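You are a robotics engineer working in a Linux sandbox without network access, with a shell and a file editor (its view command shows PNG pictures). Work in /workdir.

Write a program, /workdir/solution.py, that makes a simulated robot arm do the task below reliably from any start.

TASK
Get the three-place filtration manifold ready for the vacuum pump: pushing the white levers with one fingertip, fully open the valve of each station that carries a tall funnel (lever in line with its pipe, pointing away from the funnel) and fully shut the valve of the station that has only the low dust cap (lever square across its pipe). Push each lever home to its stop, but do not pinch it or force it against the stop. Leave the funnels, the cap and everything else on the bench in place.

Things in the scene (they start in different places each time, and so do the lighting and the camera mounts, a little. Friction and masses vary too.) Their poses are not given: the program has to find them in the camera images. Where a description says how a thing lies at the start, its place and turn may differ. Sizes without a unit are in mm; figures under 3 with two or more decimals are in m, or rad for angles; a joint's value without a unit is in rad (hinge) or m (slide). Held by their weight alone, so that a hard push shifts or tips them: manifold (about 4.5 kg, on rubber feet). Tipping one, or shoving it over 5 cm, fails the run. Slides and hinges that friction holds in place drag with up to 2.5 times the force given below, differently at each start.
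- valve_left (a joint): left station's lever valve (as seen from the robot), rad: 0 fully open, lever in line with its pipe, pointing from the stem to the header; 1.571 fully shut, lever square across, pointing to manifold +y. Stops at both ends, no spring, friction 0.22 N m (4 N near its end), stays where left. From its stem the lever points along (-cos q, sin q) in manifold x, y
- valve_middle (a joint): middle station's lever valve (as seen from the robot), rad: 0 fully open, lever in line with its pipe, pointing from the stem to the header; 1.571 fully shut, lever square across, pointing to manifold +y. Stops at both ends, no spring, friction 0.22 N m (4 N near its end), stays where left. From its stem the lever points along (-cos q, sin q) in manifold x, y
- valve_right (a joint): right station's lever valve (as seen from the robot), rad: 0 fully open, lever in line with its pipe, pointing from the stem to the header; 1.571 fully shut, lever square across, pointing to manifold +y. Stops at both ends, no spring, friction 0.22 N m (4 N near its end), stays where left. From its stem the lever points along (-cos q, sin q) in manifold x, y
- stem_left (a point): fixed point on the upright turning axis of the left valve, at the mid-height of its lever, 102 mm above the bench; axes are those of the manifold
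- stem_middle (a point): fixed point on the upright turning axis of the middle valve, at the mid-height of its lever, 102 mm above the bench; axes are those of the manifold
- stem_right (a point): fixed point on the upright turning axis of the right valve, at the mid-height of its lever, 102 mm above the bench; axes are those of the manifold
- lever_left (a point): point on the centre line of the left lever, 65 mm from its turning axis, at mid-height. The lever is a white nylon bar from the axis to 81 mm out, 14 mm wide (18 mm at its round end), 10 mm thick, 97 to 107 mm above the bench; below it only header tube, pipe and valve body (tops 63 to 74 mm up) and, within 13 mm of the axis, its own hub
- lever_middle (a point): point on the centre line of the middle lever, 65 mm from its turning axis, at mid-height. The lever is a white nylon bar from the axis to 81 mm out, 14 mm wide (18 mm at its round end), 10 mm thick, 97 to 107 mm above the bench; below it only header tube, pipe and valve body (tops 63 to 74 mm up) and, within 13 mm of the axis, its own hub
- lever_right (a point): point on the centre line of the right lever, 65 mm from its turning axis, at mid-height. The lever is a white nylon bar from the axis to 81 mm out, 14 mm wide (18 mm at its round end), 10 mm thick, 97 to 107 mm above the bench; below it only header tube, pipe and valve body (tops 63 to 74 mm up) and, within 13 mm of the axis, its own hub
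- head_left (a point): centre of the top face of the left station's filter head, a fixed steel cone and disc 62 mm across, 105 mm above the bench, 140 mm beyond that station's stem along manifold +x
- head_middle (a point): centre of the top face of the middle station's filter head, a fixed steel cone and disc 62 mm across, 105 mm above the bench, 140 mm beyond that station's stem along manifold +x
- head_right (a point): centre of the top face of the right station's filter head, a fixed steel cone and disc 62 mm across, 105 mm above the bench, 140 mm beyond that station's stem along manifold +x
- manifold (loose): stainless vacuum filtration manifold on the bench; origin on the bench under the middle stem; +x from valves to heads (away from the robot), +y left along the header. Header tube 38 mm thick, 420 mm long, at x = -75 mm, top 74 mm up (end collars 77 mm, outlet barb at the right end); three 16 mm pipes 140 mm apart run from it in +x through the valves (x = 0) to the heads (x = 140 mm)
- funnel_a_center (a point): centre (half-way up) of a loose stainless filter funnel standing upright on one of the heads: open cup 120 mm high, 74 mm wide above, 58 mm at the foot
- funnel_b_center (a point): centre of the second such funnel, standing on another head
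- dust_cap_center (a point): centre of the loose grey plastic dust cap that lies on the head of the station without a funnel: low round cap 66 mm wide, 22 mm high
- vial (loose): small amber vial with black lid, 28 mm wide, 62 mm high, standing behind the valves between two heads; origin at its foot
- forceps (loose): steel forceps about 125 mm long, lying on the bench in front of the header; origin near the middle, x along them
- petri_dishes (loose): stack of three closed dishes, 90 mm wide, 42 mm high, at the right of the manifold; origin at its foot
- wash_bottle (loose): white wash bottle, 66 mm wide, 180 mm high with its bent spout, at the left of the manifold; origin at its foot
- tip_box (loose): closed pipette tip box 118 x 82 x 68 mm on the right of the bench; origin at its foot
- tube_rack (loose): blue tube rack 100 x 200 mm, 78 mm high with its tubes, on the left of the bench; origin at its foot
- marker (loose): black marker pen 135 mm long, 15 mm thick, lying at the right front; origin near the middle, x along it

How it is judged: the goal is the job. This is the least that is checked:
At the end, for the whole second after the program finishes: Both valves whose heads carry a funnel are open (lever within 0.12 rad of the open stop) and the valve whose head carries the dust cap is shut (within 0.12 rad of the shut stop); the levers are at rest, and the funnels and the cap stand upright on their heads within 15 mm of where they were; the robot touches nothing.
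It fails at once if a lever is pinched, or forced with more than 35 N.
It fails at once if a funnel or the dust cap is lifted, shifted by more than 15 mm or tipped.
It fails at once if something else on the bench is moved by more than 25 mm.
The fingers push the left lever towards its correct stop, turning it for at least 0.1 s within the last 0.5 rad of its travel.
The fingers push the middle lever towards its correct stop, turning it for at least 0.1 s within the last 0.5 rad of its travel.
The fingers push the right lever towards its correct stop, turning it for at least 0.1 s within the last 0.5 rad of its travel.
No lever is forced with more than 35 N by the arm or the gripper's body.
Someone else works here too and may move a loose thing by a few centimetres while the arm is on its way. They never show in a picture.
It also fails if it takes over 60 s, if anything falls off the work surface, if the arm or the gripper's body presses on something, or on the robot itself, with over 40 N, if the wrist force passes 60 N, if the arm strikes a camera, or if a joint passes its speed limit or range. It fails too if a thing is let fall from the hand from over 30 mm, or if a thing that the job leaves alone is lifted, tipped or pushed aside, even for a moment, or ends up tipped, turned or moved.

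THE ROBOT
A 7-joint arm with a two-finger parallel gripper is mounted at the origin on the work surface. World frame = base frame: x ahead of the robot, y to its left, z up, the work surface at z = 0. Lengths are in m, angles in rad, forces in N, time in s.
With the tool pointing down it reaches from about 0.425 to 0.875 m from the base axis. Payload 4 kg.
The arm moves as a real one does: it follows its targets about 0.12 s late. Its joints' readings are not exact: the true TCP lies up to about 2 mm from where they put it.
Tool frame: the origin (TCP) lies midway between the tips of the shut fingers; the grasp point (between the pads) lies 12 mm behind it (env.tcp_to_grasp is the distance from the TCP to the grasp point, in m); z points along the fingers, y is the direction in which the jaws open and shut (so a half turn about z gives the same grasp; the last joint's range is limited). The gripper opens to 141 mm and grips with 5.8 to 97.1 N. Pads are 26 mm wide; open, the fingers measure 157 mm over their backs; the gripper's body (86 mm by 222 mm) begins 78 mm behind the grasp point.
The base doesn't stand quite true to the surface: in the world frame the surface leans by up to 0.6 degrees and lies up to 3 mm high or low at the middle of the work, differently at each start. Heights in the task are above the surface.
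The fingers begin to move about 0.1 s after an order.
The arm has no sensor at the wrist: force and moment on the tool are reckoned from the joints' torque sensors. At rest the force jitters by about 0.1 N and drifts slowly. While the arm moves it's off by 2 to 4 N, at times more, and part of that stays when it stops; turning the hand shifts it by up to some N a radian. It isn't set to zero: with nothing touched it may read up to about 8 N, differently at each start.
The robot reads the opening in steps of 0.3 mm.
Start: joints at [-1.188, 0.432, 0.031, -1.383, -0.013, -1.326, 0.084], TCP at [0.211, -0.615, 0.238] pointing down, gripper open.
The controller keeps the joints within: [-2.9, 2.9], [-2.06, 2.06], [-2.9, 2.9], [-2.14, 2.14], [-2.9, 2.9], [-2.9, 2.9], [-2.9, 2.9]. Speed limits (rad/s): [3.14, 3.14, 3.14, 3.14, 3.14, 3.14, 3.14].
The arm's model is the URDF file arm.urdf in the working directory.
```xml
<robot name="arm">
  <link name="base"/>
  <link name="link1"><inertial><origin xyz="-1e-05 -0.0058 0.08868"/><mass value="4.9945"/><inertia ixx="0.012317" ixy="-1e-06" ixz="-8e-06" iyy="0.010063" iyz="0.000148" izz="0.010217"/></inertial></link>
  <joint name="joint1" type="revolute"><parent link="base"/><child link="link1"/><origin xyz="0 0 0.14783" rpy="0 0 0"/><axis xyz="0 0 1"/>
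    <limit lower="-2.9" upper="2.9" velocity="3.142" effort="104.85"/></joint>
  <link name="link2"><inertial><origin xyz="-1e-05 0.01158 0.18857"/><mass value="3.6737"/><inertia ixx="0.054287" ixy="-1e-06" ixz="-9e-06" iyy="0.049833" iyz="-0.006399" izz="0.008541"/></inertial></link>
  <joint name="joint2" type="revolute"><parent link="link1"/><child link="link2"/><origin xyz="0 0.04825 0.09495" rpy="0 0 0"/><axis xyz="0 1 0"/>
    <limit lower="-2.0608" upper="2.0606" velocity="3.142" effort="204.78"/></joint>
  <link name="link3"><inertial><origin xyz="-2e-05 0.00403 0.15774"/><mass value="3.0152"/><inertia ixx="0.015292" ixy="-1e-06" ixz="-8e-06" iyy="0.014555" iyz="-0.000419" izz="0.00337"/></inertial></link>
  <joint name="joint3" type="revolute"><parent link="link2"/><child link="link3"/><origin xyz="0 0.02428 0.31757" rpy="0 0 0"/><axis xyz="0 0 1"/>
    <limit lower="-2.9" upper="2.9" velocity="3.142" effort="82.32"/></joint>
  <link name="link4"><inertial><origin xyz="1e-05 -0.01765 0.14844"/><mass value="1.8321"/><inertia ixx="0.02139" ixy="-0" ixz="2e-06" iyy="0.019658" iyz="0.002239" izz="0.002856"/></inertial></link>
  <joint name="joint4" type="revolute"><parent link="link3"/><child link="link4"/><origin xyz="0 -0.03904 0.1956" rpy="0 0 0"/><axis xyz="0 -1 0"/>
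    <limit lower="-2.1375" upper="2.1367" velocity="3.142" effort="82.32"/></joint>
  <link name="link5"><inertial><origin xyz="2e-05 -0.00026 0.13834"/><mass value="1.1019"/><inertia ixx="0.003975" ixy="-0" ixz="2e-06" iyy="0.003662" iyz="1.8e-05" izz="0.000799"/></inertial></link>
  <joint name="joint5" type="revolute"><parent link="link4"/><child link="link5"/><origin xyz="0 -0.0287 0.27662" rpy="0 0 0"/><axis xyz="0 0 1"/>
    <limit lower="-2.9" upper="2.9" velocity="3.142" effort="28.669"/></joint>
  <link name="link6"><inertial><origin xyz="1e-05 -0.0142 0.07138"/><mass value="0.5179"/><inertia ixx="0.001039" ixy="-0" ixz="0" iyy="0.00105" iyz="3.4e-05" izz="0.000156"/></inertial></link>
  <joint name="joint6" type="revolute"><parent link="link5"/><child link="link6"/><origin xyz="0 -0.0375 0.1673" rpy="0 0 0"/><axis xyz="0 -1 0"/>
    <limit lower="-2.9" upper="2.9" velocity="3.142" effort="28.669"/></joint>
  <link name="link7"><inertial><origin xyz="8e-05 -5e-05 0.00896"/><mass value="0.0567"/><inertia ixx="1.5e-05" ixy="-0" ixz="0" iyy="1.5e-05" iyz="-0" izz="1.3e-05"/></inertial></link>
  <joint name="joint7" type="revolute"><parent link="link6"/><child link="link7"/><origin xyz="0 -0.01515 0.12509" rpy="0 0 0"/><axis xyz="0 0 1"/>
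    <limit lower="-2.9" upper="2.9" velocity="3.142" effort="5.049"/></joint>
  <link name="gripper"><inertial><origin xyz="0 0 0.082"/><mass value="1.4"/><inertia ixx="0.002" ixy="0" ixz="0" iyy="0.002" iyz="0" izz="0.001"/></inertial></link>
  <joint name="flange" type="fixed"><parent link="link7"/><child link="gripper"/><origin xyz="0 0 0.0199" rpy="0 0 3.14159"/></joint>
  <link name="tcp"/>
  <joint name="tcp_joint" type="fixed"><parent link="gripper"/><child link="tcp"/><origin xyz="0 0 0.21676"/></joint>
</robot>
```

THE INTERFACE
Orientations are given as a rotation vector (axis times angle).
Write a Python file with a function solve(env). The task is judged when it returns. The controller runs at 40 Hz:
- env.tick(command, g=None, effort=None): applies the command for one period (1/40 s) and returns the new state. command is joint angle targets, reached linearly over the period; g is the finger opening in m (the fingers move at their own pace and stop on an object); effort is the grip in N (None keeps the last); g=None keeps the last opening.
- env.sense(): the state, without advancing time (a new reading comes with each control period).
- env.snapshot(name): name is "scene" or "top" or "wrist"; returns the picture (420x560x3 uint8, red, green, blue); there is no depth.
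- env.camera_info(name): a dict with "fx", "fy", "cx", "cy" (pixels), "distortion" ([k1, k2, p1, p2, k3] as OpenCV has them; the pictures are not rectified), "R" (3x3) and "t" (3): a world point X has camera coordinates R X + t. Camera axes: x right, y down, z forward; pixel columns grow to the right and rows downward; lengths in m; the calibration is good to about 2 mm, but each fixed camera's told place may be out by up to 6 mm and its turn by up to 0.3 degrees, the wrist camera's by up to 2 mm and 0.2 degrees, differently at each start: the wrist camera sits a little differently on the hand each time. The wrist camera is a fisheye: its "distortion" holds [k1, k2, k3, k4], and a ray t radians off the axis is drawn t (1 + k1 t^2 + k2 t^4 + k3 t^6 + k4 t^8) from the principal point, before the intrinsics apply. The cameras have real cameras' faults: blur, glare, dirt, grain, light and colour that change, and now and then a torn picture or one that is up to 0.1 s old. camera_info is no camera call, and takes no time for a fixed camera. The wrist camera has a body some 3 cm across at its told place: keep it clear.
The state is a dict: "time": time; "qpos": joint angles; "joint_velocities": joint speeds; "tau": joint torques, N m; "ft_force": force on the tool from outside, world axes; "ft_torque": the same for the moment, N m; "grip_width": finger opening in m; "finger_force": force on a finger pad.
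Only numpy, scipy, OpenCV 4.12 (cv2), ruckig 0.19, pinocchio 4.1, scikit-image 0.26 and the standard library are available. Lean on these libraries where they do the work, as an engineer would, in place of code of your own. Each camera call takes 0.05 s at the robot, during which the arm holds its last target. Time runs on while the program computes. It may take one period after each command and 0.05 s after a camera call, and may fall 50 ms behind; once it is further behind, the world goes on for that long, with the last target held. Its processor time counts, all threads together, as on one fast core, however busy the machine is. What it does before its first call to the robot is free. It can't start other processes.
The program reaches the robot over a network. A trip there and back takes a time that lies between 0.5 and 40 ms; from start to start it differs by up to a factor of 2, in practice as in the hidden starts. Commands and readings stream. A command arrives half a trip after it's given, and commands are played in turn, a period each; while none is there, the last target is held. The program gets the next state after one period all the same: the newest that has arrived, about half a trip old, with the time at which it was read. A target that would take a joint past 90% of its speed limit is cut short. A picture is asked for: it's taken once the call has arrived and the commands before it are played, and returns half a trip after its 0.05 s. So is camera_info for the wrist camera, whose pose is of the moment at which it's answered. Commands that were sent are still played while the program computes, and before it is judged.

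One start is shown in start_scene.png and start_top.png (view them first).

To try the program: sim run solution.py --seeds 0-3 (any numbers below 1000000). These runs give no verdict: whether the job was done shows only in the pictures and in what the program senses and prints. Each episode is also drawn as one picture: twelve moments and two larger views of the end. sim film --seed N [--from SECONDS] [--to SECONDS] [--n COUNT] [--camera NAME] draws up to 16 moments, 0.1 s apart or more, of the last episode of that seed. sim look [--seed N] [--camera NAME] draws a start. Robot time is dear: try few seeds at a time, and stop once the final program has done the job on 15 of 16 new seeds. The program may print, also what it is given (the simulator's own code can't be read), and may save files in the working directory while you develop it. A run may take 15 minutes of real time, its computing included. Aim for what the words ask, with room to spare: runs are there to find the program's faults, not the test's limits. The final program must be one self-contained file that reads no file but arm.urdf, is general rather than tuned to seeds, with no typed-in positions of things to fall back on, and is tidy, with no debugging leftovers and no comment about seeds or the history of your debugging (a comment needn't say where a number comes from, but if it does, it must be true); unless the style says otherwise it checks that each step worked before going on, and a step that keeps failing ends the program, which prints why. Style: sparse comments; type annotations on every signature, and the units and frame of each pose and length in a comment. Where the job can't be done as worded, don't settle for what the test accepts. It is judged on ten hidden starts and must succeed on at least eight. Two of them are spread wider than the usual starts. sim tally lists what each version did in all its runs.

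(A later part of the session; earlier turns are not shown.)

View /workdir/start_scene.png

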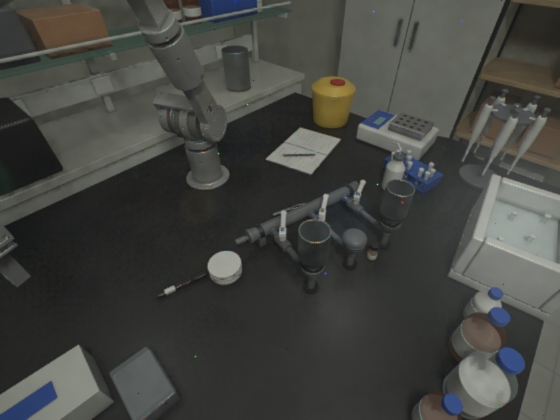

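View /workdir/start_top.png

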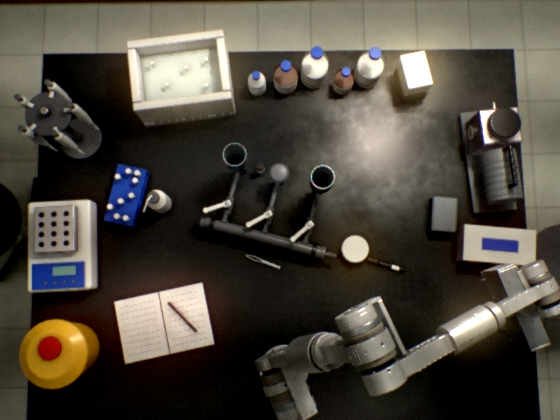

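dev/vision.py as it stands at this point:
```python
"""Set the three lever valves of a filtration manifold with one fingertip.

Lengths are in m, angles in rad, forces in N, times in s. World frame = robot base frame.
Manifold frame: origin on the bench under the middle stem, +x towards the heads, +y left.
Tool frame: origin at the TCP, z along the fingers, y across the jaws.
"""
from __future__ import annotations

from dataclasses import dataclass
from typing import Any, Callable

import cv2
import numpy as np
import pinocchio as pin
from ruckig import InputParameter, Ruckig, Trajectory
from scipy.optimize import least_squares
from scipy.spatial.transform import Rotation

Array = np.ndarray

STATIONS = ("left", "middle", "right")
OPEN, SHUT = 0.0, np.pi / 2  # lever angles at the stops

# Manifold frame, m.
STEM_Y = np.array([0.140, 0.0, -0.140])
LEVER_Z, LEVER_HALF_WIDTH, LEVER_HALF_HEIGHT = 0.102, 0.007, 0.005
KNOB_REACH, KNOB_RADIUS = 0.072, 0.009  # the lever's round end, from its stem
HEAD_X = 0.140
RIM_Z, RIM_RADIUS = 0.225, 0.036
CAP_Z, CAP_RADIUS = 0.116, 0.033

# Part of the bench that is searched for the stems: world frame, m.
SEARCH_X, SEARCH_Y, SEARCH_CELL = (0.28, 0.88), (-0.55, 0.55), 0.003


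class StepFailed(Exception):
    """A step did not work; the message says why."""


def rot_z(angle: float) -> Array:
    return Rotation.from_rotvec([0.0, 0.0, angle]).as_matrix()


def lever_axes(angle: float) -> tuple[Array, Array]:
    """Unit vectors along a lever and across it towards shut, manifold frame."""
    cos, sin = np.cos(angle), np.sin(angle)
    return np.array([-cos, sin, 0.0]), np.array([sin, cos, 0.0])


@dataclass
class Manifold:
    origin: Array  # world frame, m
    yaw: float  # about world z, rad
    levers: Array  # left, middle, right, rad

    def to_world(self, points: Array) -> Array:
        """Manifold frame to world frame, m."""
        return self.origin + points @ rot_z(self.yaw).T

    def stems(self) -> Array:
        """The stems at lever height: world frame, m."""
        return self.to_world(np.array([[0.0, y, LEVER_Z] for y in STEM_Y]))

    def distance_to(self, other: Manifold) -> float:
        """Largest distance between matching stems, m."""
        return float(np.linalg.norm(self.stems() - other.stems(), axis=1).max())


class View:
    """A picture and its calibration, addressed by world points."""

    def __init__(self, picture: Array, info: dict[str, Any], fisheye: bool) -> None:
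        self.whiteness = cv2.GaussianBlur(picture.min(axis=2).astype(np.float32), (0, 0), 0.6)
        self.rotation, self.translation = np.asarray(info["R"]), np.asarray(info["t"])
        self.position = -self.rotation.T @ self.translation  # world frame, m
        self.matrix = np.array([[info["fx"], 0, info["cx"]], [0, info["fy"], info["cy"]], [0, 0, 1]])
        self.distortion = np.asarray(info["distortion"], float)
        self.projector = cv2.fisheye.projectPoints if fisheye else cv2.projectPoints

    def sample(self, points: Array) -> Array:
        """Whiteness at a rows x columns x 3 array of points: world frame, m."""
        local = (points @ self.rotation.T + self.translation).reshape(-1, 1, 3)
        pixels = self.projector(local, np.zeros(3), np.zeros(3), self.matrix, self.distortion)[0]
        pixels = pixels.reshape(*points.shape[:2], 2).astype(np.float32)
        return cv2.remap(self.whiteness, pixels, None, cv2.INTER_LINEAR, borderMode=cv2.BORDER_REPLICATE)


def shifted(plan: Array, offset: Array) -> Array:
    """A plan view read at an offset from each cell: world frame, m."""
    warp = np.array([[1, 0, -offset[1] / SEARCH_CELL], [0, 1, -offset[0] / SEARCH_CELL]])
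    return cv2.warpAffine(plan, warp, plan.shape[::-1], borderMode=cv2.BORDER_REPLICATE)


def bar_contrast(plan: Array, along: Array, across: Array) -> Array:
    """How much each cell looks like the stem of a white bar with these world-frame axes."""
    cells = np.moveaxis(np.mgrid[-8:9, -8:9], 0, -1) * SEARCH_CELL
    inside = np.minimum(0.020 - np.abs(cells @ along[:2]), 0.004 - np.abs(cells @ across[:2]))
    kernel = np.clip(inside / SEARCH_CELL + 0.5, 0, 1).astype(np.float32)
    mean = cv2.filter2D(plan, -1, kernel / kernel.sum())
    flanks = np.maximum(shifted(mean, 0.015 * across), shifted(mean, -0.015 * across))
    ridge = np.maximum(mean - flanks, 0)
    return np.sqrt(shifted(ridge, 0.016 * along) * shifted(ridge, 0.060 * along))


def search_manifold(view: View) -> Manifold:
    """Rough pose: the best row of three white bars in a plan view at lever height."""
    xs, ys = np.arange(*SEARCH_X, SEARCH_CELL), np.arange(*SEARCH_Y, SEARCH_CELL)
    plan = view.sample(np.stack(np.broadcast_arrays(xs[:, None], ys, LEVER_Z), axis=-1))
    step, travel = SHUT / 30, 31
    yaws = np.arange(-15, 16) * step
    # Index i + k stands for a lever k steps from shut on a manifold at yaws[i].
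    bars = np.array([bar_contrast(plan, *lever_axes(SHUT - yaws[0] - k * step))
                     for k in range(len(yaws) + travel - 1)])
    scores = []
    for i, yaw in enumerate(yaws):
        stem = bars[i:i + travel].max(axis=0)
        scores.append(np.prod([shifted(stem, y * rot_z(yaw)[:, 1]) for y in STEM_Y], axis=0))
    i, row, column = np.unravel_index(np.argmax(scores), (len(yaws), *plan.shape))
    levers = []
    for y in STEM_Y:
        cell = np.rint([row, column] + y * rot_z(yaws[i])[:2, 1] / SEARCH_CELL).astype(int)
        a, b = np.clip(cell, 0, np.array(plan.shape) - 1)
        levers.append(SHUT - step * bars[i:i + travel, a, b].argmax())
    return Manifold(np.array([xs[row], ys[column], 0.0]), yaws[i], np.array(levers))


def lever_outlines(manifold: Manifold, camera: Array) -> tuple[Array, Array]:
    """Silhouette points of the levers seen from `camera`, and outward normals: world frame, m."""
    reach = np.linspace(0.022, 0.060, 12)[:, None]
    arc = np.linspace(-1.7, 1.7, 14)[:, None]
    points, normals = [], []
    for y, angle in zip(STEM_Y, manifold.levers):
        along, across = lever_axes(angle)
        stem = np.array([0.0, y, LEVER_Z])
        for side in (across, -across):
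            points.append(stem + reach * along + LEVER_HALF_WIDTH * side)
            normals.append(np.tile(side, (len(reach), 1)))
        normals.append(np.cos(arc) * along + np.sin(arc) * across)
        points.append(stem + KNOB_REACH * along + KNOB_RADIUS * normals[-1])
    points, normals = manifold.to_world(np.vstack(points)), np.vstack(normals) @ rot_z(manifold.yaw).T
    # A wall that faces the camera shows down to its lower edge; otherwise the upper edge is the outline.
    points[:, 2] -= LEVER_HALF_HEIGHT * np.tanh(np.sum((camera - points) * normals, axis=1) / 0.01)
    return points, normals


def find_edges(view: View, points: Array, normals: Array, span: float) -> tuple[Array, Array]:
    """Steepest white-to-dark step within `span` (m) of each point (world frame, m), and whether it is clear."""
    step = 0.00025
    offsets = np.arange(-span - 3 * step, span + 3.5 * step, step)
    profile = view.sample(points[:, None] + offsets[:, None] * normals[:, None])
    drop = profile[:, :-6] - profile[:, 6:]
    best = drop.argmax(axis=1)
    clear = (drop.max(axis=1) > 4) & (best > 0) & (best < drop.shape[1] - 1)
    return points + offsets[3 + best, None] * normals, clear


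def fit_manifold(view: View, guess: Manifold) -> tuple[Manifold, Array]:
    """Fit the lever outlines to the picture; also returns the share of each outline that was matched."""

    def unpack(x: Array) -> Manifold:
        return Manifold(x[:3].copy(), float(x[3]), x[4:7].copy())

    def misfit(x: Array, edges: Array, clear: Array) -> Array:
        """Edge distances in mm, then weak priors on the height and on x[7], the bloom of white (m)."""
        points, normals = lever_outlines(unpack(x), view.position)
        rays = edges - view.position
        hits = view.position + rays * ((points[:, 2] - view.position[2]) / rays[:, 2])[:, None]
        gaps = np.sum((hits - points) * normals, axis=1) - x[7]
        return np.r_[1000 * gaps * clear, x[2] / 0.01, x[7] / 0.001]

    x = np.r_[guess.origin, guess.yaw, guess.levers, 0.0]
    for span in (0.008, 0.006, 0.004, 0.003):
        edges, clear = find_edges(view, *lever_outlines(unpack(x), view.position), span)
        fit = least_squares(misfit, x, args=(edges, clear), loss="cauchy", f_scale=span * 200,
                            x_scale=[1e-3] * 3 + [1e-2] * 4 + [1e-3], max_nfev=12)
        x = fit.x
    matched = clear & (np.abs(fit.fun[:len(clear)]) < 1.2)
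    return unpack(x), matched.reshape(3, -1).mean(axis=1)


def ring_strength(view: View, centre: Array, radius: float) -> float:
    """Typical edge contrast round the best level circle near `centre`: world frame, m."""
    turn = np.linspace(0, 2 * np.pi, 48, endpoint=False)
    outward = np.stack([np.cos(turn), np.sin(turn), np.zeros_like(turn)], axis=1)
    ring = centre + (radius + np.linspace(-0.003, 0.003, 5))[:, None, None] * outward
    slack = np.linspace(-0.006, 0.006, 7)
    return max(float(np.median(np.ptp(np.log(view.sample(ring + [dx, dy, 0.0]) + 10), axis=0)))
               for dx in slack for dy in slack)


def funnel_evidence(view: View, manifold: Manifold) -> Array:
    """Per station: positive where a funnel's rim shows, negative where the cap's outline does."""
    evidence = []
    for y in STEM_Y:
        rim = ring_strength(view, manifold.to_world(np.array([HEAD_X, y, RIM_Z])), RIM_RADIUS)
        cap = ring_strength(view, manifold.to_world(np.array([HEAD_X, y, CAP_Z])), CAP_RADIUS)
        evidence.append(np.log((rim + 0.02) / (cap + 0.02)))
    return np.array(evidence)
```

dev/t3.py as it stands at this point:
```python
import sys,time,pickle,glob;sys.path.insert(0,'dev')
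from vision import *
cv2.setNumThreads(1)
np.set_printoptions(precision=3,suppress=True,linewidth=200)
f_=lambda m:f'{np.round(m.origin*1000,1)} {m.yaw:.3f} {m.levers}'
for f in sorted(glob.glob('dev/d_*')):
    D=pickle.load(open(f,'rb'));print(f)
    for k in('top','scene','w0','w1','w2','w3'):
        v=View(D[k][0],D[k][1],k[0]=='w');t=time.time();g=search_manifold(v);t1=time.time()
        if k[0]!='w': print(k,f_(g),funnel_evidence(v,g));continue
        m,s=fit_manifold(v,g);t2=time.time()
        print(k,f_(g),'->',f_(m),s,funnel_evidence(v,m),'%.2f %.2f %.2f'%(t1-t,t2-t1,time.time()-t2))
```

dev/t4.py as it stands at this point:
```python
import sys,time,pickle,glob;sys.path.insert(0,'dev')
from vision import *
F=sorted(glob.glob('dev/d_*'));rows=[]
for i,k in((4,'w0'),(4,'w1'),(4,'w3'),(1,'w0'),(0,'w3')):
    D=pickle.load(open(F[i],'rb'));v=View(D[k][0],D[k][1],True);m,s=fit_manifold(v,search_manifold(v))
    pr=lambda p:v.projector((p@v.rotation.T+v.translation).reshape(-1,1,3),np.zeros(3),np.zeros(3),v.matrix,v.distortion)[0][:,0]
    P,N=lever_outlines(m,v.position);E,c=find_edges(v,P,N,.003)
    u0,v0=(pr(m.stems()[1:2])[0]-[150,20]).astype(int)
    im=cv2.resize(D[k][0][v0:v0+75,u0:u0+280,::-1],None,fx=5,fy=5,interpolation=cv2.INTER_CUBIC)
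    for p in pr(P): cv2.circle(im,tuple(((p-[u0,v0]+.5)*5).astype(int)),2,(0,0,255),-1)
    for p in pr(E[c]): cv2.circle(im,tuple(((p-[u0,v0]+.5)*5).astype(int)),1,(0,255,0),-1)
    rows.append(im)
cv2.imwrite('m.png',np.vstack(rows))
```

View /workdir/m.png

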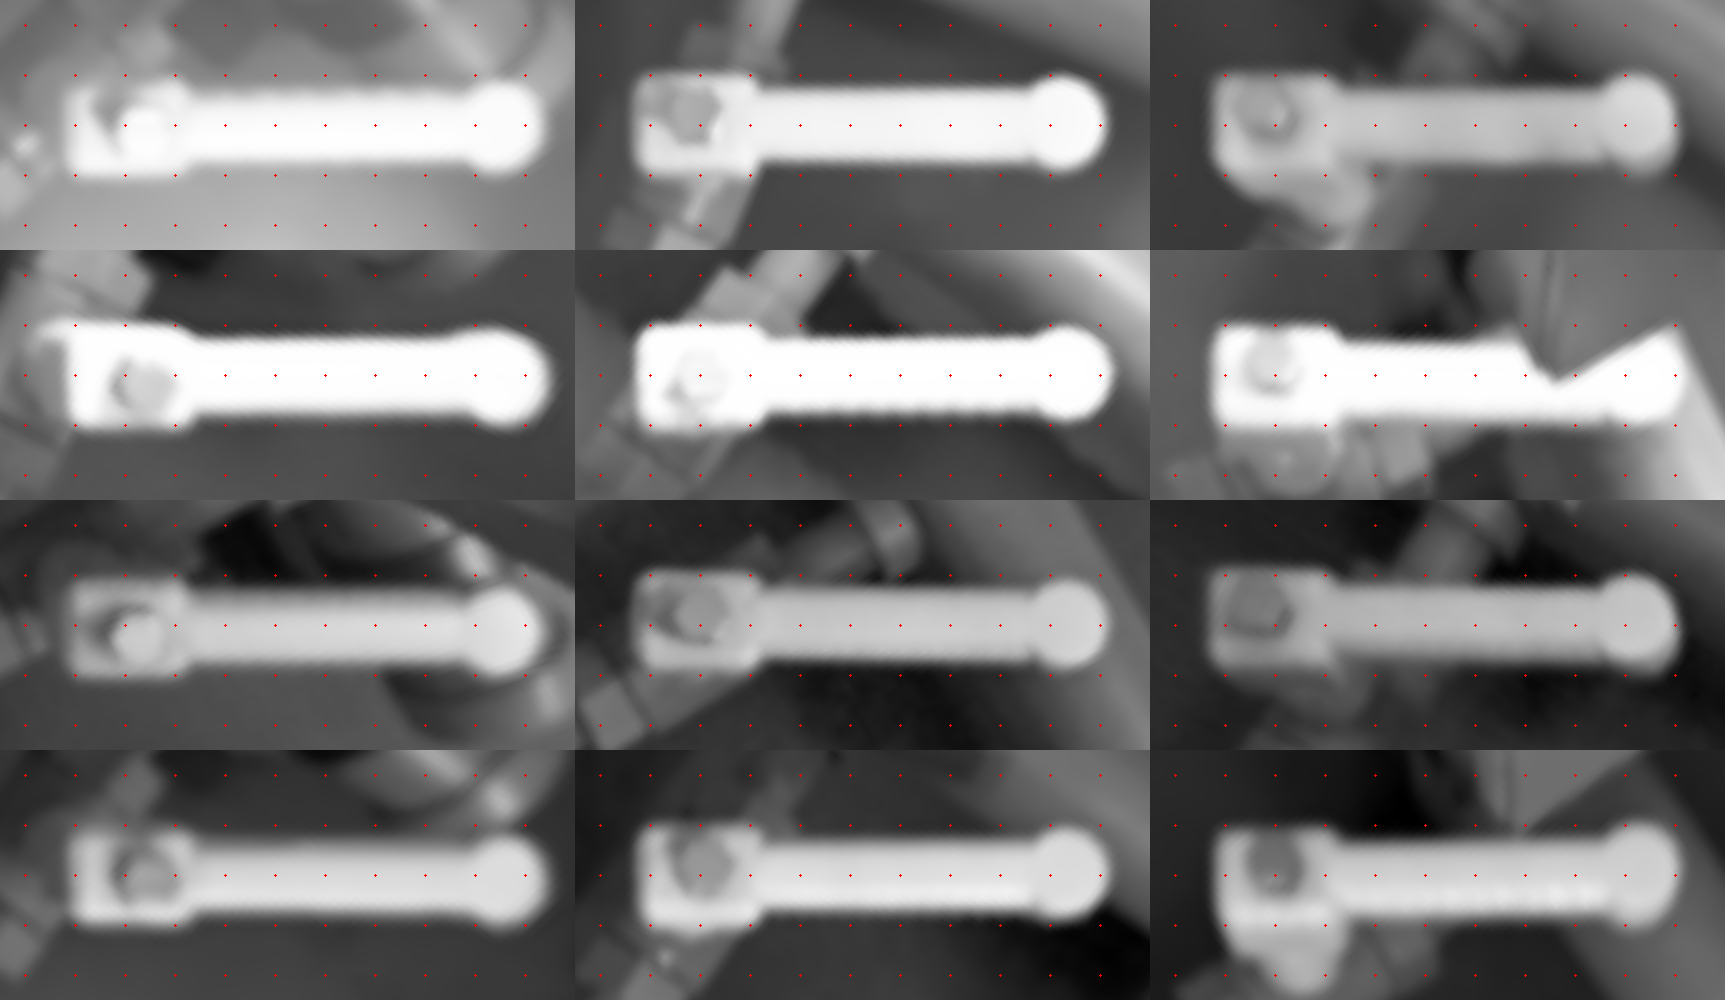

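```bash
cd /workdir; python3 - <<'E'
s=open('dev/vision.py').read()
s=s.replace("""LEVER_Z, LEVER_HALF_WIDTH, LEVER_HALF_HEIGHT = 0.102, 0.007, 0.005
""","""LEVER_Z, LEVER_HALF_WIDTH = 0.102, 0.007
LEVER_HALF_WALL = 0.003  # upright part of the lever's side, without its rounded edges
HUB_HALF_LENGTH, HUB_HALF_WIDTH = 0.012, 0.010
""")
a=s.index("    reach = np.linspace(0.022");b=s.index("    points, normals = manifold.to_world(np.vstack")
s=s[:a]+'''    # Rows of (along, across, normal along, normal across) about the stem.
    outline = [(-HUB_HALF_LENGTH, v, -1, 0) for v in np.linspace(-0.006, 0.006, 6)]
    for side in (-1, 1):
        outline += [(u, side * HUB_HALF_WIDTH, 0, side) for u in np.linspace(-0.008, 0.007, 4)]
        outline += [(u, side * LEVER_HALF_WIDTH, 0, side) for u in np.linspace(0.018, 0.060, 10)]
    outline += [(KNOB_REACH + KNOB_RADIUS * np.cos(a), KNOB_RADIUS * np.sin(a), np.cos(a), np.sin(a))
                for a in np.linspace(-1.7, 1.7, 12)]
    flat = np.array(outline)
    axes = np.array([lever_axes(angle) for angle in manifold.levers]) @ rot_z(manifold.yaw).T
    points = (manifold.stems()[:, None] + flat[:, :2] @ axes).reshape(-1, 3)
    normals = (flat[:, 2:] @ axes).reshape(-1, 3)
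'''+s[s.index("    # A wall that faces"):]
s=s.replace("LEVER_HALF_HEIGHT *","LEVER_HALF_WALL *")
s=s.replace('''def fit_manifold(view: View, guess: Manifold) -> tuple[Manifold, Array]:
    """Fit the lever outlines to the picture; also returns the share of each outline that was matched."""
''','''def hidden_by_hand(points: Array, camera: Array, tool: pin.SE3) -> Array:
    """Which points the shut fingers or the gripper's body hide from the wrist camera: world frame, m."""
    eye = tool.actInv(camera)
    rays = (points - camera) @ tool.rotation
    at_tips = eye + rays * (-eye[2] / rays[:, 2:])
    at_body = eye + rays * ((BODY_Z - eye[2]) / rays[:, 2:])
    overlap = FINGER_HALF_SIZE[0] + 0.005 - at_tips[:, 0]
    behind_fingers = (overlap > 0) & (np.abs(at_tips[:, 1]) < FINGER_HALF_SIZE[1] + 0.005 + 0.4 * overlap)
    return behind_fingers | (at_body[:, 0] < BODY_HALF_DEPTH + 0.002)


def fit_manifold(view: View, guess: Manifold, tool: pin.SE3) -> tuple[Manifold, Array]:
    """Fit the lever outlines to a wrist picture; also returns the matched share of each visible outline."""
''')
s=s.replace('''        edges, clear = find_edges(view, *lever_outlines(unpack(x), view.position), span)
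''','''        points, normals = lever_outlines(unpack(x), view.position)
        visible = ~hidden_by_hand(points, view.position, tool)
        edges, clear = find_edges(view, points, normals, span)
        clear &= visible
''')
s=s.replace("matched.reshape(3, -1).mean(axis=1)","matched.reshape(3, -1).sum(axis=1) / np.maximum(visible.reshape(3, -1).sum(axis=1), 20)")
s=s.replace("(0.008, 0.006, 0.004, 0.003)","(0.008, 0.007, 0.005, 0.003, 0.003)")
s=s.replace("# Part of the bench","""# Tool frame, m.
FINGER_HALF_SIZE = np.array([0.013, 0.008])  # the shut fingertips, in x and y
BODY_Z, BODY_HALF_DEPTH = -0.090, 0.043

# Part of the bench""")
open('dev/vision.py','w').write(s)
E
sed -i 's/fit_manifold(v,g)/fit_manifold(v,g,pin.SE3(D[k][2]))/' dev/t3.py; OMP_NUM_THREADS=1 python3 dev/t3.py | grep -v -e top -e scene
```

```text
dev/d_0.475_-0.124.pkl
w0 [ 469. -124.    0.] -0.209 [0.681 1.152 0.995] -> [ 467.1 -126.1   -1.5] -0.204 [0.786 1.184 1.019] [1.    0.87  0.929] [-1.967  0.917  1.115] 0.34 0.05 0.02
w1 [ 469. -127.    0.] -0.209 [0.733 1.152 1.047] -> [ 466.8 -127.    -1.9] -0.205 [0.801 1.195 1.012] [0.6  0.75 0.81] [-1.427  0.922  1.413] 0.31 0.07 0.02
w2 [ 469. -127.    0.] -0.209 [0.733 1.152 1.047] -> [ 466.7 -126.7   -0.6] -0.203 [0.823 1.214 1.002] [0.5 0.5 0.5] [-1.338  1.061  0.974] 0.34 0.07 0.02
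w3 [ 469. -127.    0.] -0.157 [0.89  1.152 0.89 ] -> [ 462.7 -127.7   -6.3] -0.212 [0.741 1.134 0.858] [0.65 0.7  0.45] [-2.544  1.357  1.466] 0.34 0.08 0.02
dev/d_0.502_-0.118.pkl
w0 [ 511. -115.    0.] 0.052 [1.152 0.89  0.471] -> [ 507.6 -114.     2.2] 0.026 [1.109 0.913 0.478] [1.    0.935 0.879] [-2.422  1.141  0.755] 0.33 0.08 0.02
w1 [ 511. -118.    0.] 0.052 [1.152 0.942 0.524] -> [ 507.4 -114.7    2.8] 0.024 [1.102 0.917 0.45 ] [1.    0.821 0.65 ] [-2.597  0.619  1.263] 0.33 0.07 0.02
w2 [ 511. -118.    0.] 0.052 [1.152 0.89  0.471] -> [ 507.  -115.4    3.4] 0.022 [1.103 0.93  0.515] [1.    0.636 0.6  ] [-2.606 -0.215  1.111] 0.35 0.08 0.02
w3 [ 508. -115.    0.] 0.052 [1.1   0.89  0.471] -> [ 503.7 -116.2   -0.4] 0.016 [1.106 0.928 0.522] [0.943 0.84  0.65 ] [-2.282  1.188  1.398] 0.35 0.09 0.02
dev/d_0.508_-0.043.pkl
w0 [511. -49.   0.] 0.157 [0.471 0.524 0.995] -> [508.5 -49.5  -0.4] 0.162 [0.5   0.559 1.031] [0.848 0.879 0.913] [ 0.729 -2.055  0.491] 0.33 0.07 0.02
w1 [508. -49.   0.] 0.157 [0.471 0.524 1.047] -> [508.6 -50.7   0.8] 0.161 [0.497 0.597 1.051] [0.8 0.6 1. ] [ 1.156 -1.96   0.773] 0.32 0.06 0.02
w2 [508. -49.   0.] 0.157 [0.471 0.524 1.047] -> [508.6 -51.    0.7] 0.162 [0.509 0.616 1.049] [0.75 0.4  1.  ] [ 1.371 -1.851  0.428] 0.33 0.06 0.02
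w3 [514. -49.   0.] 0.105 [0.262 0.419 0.942] -> [506.  -53.1  -3.7] 0.151 [0.544 0.592 1.02 ] [0.8   0.7   0.857] [ 0.622 -1.449  0.074] 0.33 0.07 0.02
dev/d_0.517_-0.013.pkl
w0 [517.  -1.   0.] -0.157 [0.89  0.942 0.524] -> [515.2  -3.3  -1. ] -0.154 [0.941 0.974 0.597] [0.8   0.905 0.906] [-0.869  0.485  0.765] 0.33 0.06 0.02
w1 [514.   2.   0.] -0.157 [0.942 0.942 0.524] -> [516.2  -4.8   0.1] -0.159 [0.924 0.975 0.619] [1.    0.478 0.8  ] [-1.336  0.831  1.052] 0.33 0.06 0.02
w2 [520.  -4.   0.] -0.105 [1.047 0.942 0.524] -> [515.1  -4.1  -1.5] -0.152 [0.952 0.951 0.537] [0.7  0.4  0.55] [-1.04   0.8    0.895] 0.34 0.08 0.02
w3 [520.  -1.   0.] -0.105 [0.942 0.89  0.524] -> [511.2  -6.2  -6.9] -0.162 [0.925 0.939 0.605] [0.8  0.75 0.5 ] [-2.661  1.225  1.604] 0.36 0.09 0.02
dev/d_0.559_0.143.pkl
w0 [556. 149.   0.] 0.052 [0.681 0.942 0.367] -> [559.6 145.5   0.5] 0.085 [0.782 0.955 0.386] [0.927 0.783 0.935] [ 0.535  0.907 -2.436] 0.35 0.07 0.02
w1 [556. 149.   0.] 0.052 [0.681 0.942 0.419] -> [559.3 144.6   1.5] 0.087 [0.741 0.975 0.432] [0.727 0.76  0.6  ] [ 0.586  0.745 -2.336] 0.34 0.07 0.02
w2 [559. 146.   0.] 0.052 [0.681 0.89  0.367] -> [560.1 143.3   1. ] 0.081 [0.716 0.974 0.513] [0.65 0.65 0.4 ] [ 0.705  0.579 -1.936] 0.34 0.07 0.02
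w3 [553. 152.   0.] 0.105 [0.785 0.942 0.314] -> [552.  154.1   6.3] 0.115 [0.865 1.051 0.482] [0.55 0.5  0.45] [-0.448  0.937 -0.875] 0.34 0.09 0.02
```

```bash
cd /workdir; python3 - <<'E'
s=open('dev/vision.py').read()
s=s.replace("    at_body = eye + rays * ((BODY_Z - eye[2]) / rays[:, 2:])\n","")
s=s.replace("(at_body[:, 0] < BODY_HALF_DEPTH + 0.002)","(rays[:, 0] < BODY_SIGHT_SLOPE * rays[:, 2])")
s=s.replace("BODY_Z, BODY_HALF_DEPTH = -0.090, 0.043\n","BODY_SIGHT_SLOPE = -0.43  # x / z of the wrist camera's ray that just clears the gripper's body\n")
open('dev/vision.py','w').write(s)
E
OMP_NUM_THREADS=1 python3 dev/t3.py | grep -v -e top -e scene;  sed -i 's/fit_manifold(v,search_manifold(v))/fit_manifold(v,search_manifold(v),pin.SE3(D[k][2]))/' dev/t4.py; python3 dev/t4.py
```

View /workdir/m.png

```text
dev/d_0.475_-0.124.pkl
w0 [ 469. -124.    0.] -0.209 [0.681 1.152 0.995] -> [ 467.  -126.1   -1.6] -0.204 [0.787 1.186 1.017] [0.935 0.87  0.935] [-1.944  0.881  1.103] 0.33 0.05 0.02
w1 [ 469. -127.    0.] -0.209 [0.733 1.152 1.047] -> [ 467.  -126.9   -1.5] -0.205 [0.788 1.186 1.02 ] [0.913 0.87  0.87 ] [-1.41   0.919  1.362] 0.32 0.06 0.02
w2 [ 469. -127.    0.] -0.209 [0.733 1.152 1.047] -> [ 466.8 -127.2   -1.4] -0.204 [0.794 1.188 1.022] [0.87  0.87  0.913] [-1.368  0.928  1.076] 0.33 0.05 0.02
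w3 [ 469. -127.    0.] -0.157 [0.89  1.152 0.89 ] -> [ 462.1 -128.4   -7.2] -0.215 [0.773 1.169 1.027] [0.864 0.826 0.739] [-2.526  1.391  1.519] 0.31 0.08 0.02
dev/d_0.502_-0.118.pkl
w0 [ 511. -115.    0.] 0.052 [1.152 0.89  0.471] -> [ 507.6 -113.9    2.2] 0.025 [1.105 0.91  0.467] [0.978 0.957 0.783] [-2.433  1.142  0.723] 0.37 0.09 0.02
w1 [ 511. -118.    0.] 0.052 [1.152 0.942 0.524] -> [ 507.4 -114.4    1.5] 0.025 [1.108 0.909 0.463] [1.    0.87  0.652] [-2.607  0.478  1.259] 0.37 0.11 0.02
w2 [ 511. -118.    0.] 0.052 [1.152 0.89  0.471] -> [ 507.6 -114.9    1. ] 0.028 [1.115 0.905 0.439] [1.    0.848 0.717] [-2.588 -0.282  1.103] 0.36 0.08 0.02
w3 [ 508. -115.    0.] 0.052 [1.1   0.89  0.471] -> [ 503.5 -115.1    0.7] 0.013 [1.083 0.921 0.524] [0.978 0.848 0.522] [-2.245  1.216  1.336] 0.36 0.10 0.02
dev/d_0.508_-0.043.pkl
w0 [511. -49.   0.] 0.157 [0.471 0.524 0.995] -> [508.7 -49.6  -0.9] 0.161 [0.501 0.554 1.028] [0.804 0.935 0.913] [ 0.705 -2.043  0.45 ] 0.34 0.06 0.02
w1 [508. -49.   0.] 0.157 [0.471 0.524 1.047] -> [508.6 -50.8  -0.9] 0.160 [0.502 0.561 1.034] [0.848 0.865 0.913] [ 1.145 -1.987  0.749] 0.36 0.06 0.02
w2 [508. -49.   0.] 0.157 [0.471 0.524 1.047] -> [508.4 -51.1  -0.4] 0.161 [0.5   0.563 1.042] [0.884 0.848 0.957] [ 1.318 -1.9    0.432] 0.34 0.06 0.02
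w3 [514. -49.   0.] 0.105 [0.262 0.419 0.942] -> [505.4 -52.9  -3.9] 0.149 [0.491 0.56  1.031] [0.96  0.717 0.543] [ 0.625 -1.438  0.134] 0.34 0.09 0.02
dev/d_0.517_-0.013.pkl
w0 [517.  -1.   0.] -0.157 [0.89  0.942 0.524] -> [515.1  -3.2  -0.9] -0.155 [0.938 0.974 0.596] [0.804 0.891 0.935] [-0.884  0.49   0.751] 0.34 0.06 0.02
w1 [514.   2.   0.] -0.157 [0.942 0.942 0.524] -> [515.5  -4.3  -0.9] -0.156 [0.938 0.973 0.599] [0.761 0.848 0.891] [-1.49   0.769  1.046] 0.35 0.06 0.02
w2 [520.  -4.   0.] -0.105 [1.047 0.942 0.524] -> [516.   -4.9  -0.1] -0.158 [0.934 0.968 0.614] [0.891 0.804 0.913] [-1.021  0.704  0.876] 0.35 0.08 0.02
w3 [520.  -1.   0.] -0.105 [0.942 0.89  0.524] -> [511.4  -4.7  -4.3] -0.160 [0.93  0.978 0.63 ] [0.786 0.913 0.717] [-2.667  1.213  1.649] 0.34 0.08 0.02
dev/d_0.559_0.143.pkl
w0 [556. 149.   0.] 0.052 [0.681 0.942 0.367] -> [559.5 145.6   0.3] 0.085 [0.786 0.954 0.383] [0.913 0.804 0.87 ] [ 0.548  0.921 -2.43 ] 0.35 0.08 0.02
w1 [556. 149.   0.] 0.052 [0.681 0.942 0.419] -> [559.6 144.1   0. ] 0.084 [0.799 0.962 0.404] [0.522 0.87  0.696] [ 0.493  0.748 -2.294] 0.36 0.08 0.02
w2 [559. 146.   0.] 0.052 [0.681 0.89  0.367] -> [559.2 143.7  -2. ] 0.092 [0.832 0.975 0.386] [0.543 0.87  0.756] [ 0.727  0.565 -1.948] 0.36 0.07 0.02
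w3 [553. 152.   0.] 0.105 [0.785 0.942 0.314] -> [551.6 154.2   4.7] 0.119 [0.845 1.005 0.403] [0.632 0.522 0.804] [-0.442  0.803 -0.705] 0.35 0.07 0.02
```

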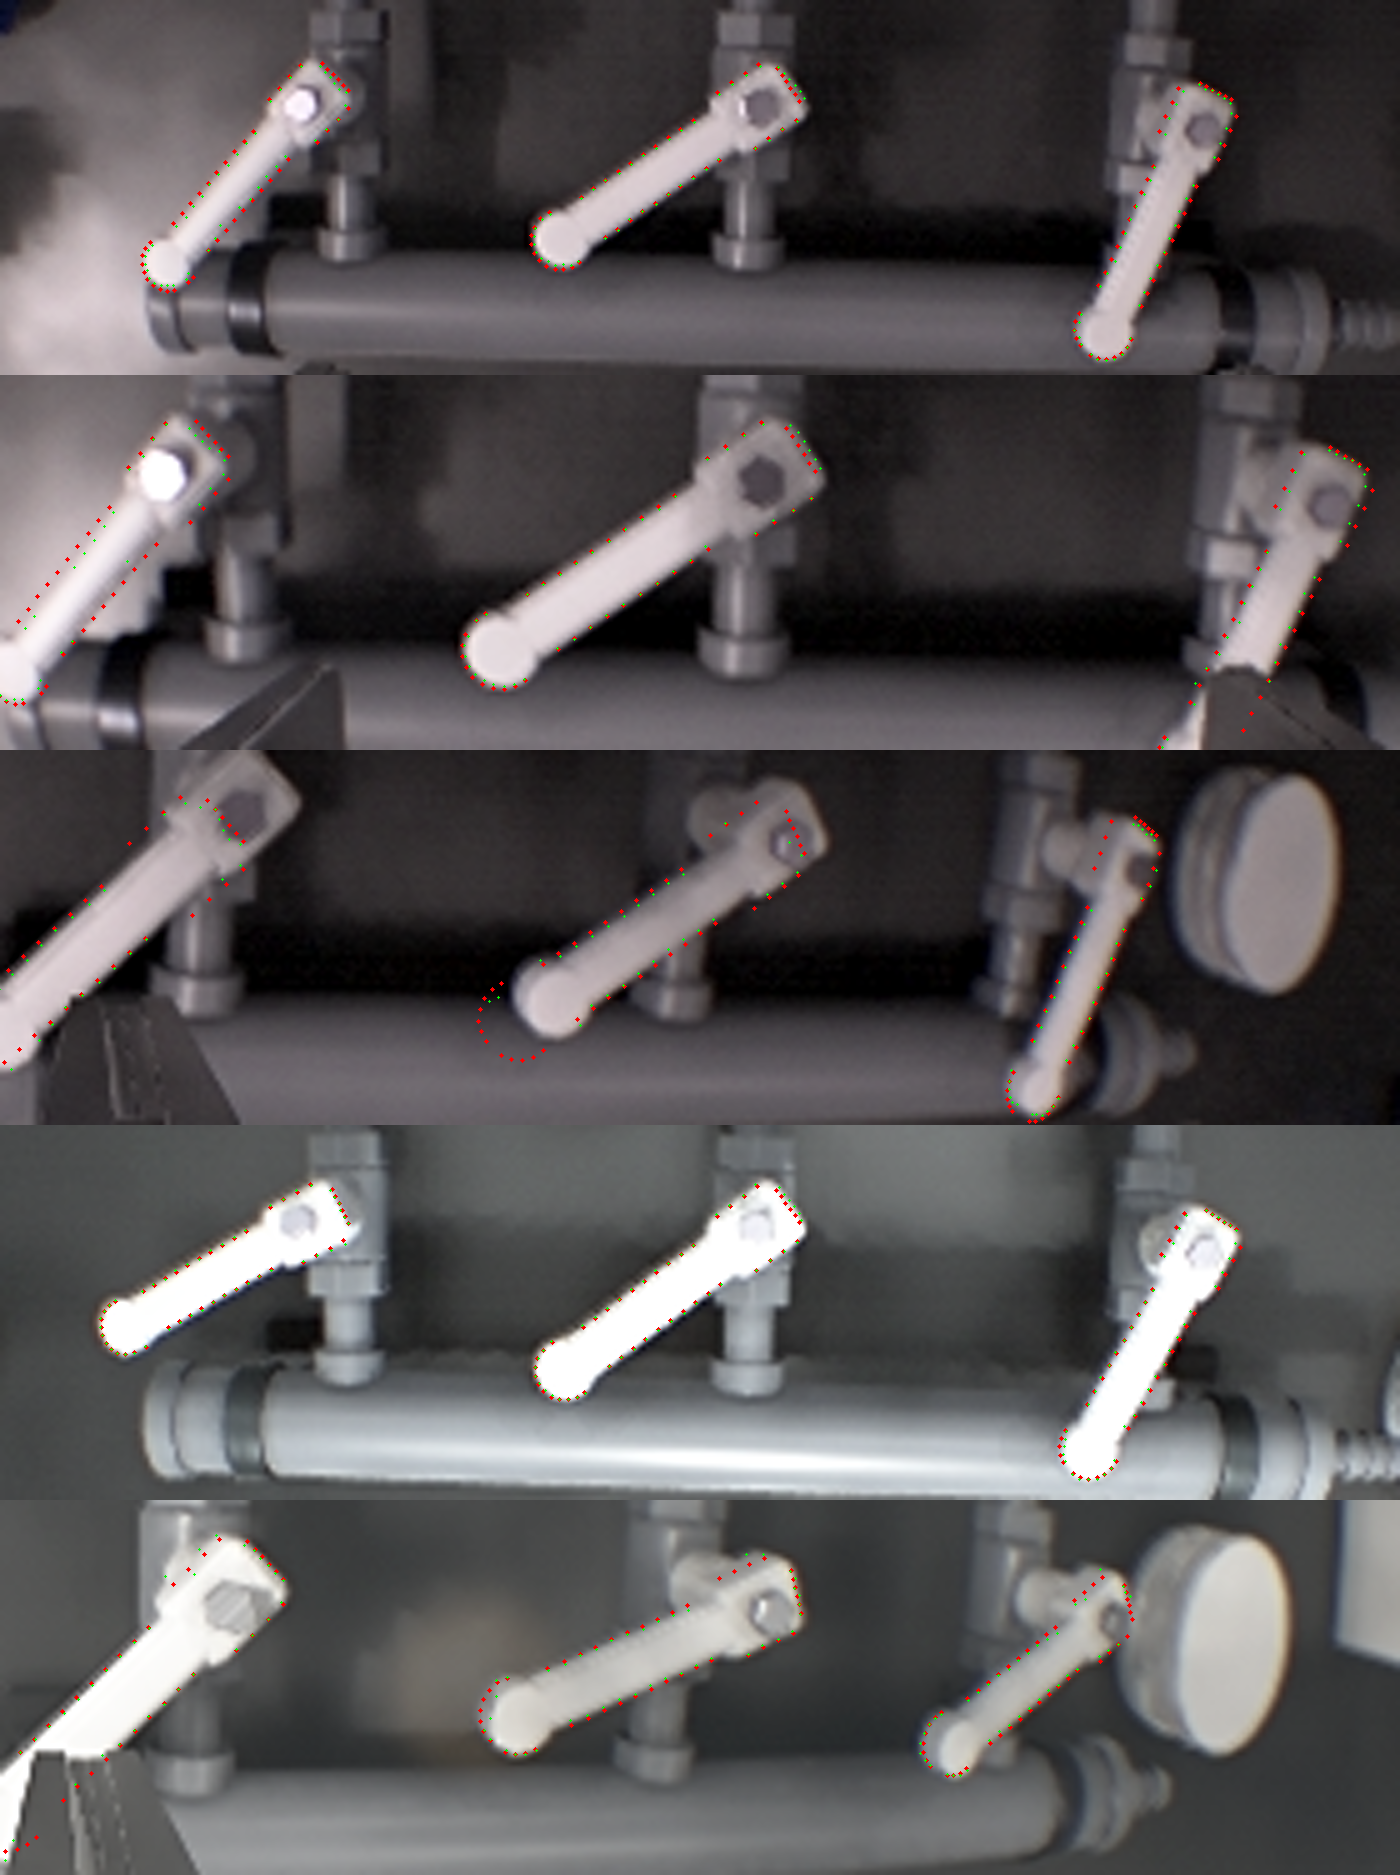

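```bash
cd /workdir; cat > dev/t6.py <<'E'
import sys,time,pickle,glob;sys.path.insert(0,'dev')
from vision import *
np.set_printoptions(precision=4,suppress=True,linewidth=200)
F=sorted(glob.glob('dev/d_*'));rows=[]
for f in F:
    D=pickle.load(open(f,'rb'));r=[]
    print({k:v for k,v in D['w0'][1].items() if k not in 'Rt'})
    for k in('w0','w1','w2','w3'):
        v=View(D[k][0],D[k][1],True);T=pin.SE3(D[k][2]); print(k,T.actInv(v.position),pin.log3(v.rotation@T.rotation))
        if k in('w0','w2'):
            pr=lambda p:v.projector((p@v.rotation.T+v.translation).reshape(-1,1,3),np.zeros(3),np.zeros(3),v.matrix,v.distortion)[0][:,0]
            ys=(-.008,0,.008) if k=='w2' else (-.0785,-.0705,.0705,.0785)
            P=np.array([T.act(np.array([x,y,z])) for x in(.013,) for y in ys for z in(0,-.02)])
            u0,u1=(250,330) if k=='w2' else (180,410)
            im=cv2.resize(((D[k][0][195:250,u0:u1,::-1]/255)**.7*255).astype(np.uint8),None,fx=5,fy=5,interpolation=cv2.INTER_CUBIC)
            for p in pr(P): cv2.circle(im,tuple(((p-[u0,195]+.5)*5).astype(int)),2,(0,0,255),-1)
            r.append(im)
    rows.append(np.hstack(r))
cv2.imwrite('m.png',np.vstack(rows))
E
python3 dev/t6.py
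```

View /workdir/m.png

```text
{'fx': 262.02049999999997, 'fy': 262.185, 'cx': 283.2625, 'cy': 196.46949999999998, 'distortion': array([-0.0207, -0.0039,  0.0027, -0.0013])}
w0 [ 0.0665 -0.0084 -0.1975] [ 0.1705  0.1709 -1.5639]
w1 [ 0.0665 -0.0084 -0.1975] [ 0.1705  0.1709 -1.5639]
w2 [ 0.0665 -0.0084 -0.1975] [ 0.1705  0.1709 -1.5639]
w3 [ 0.0665 -0.0084 -0.1975] [ 0.1705  0.1708 -1.5639]
{'fx': 262.02049999999997, 'fy': 262.185, 'cx': 283.2625, 'cy': 196.46949999999998, 'distortion': array([-0.0207, -0.0039,  0.0027, -0.0013])}
w0 [ 0.0666 -0.0085 -0.1975] [ 0.1705  0.1709 -1.5638]
w1 [ 0.0665 -0.0084 -0.1975] [ 0.1705  0.1709 -1.564 ]
w2 [ 0.0665 -0.0084 -0.1975] [ 0.1705  0.1709 -1.5639]
w3 [ 0.0665 -0.0084 -0.1975] [ 0.1705  0.1709 -1.5639]
{'fx': 262.02049999999997, 'fy': 262.185, 'cx': 283.2625, 'cy': 196.46949999999998, 'distortion': array([-0.0207, -0.0039,  0.0027, -0.0013])}
w0 [ 0.0665 -0.0084 -0.1975] [ 0.1705  0.1709 -1.5639]
w1 [ 0.0665 -0.0084 -0.1975] [ 0.1705  0.1709 -1.5639]
w2 [ 0.0665 -0.0084 -0.1975] [ 0.1705  0.1709 -1.5639]
w3 [ 0.0665 -0.0084 -0.1975] [ 0.1705  0.1709 -1.5639]
{'fx': 262.02049999999997, 'fy': 262.185, 'cx': 283.2625, 'cy': 196.46949999999998, 'distortion': array([-0.0207, -0.0039,  0.0027, -0.0013])}
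w0 [ 0.0665 -0.0084 -0.1975] [ 0.1705  0.1709 -1.5639]
w1 [ 0.0665 -0.0084 -0.1975] [ 0.1705  0.1709 -1.5639]
w2 [ 0.0665 -0.0084 -0.1975] [ 0.1705  0.1709 -1.5639]
w3 [ 0.0665 -0.0084 -0.1975] [ 0.1705  0.1709 -1.5639]
{'fx': 262.02049999999997, 'fy': 262.185, 'cx': 283.2625, 'cy': 196.46949999999998, 'distortion': array([-0.0207, -0.0039,  0.0027, -0.0013])}
w0 [ 0.0665 -0.0084 -0.1975] [ 0.1705  0.1709 -1.5639]
w1 [ 0.0665 -0.0084 -0.1975] [ 0.1705  0.1709 -1.5639]
w2 [ 0.0665 -0.0084 -0.1975] [ 0.1705  0.1709 -1.5639]
w3 [ 0.0665 -0.0084 -0.1975] [ 0.1705  0.1709 -1.5639]
```

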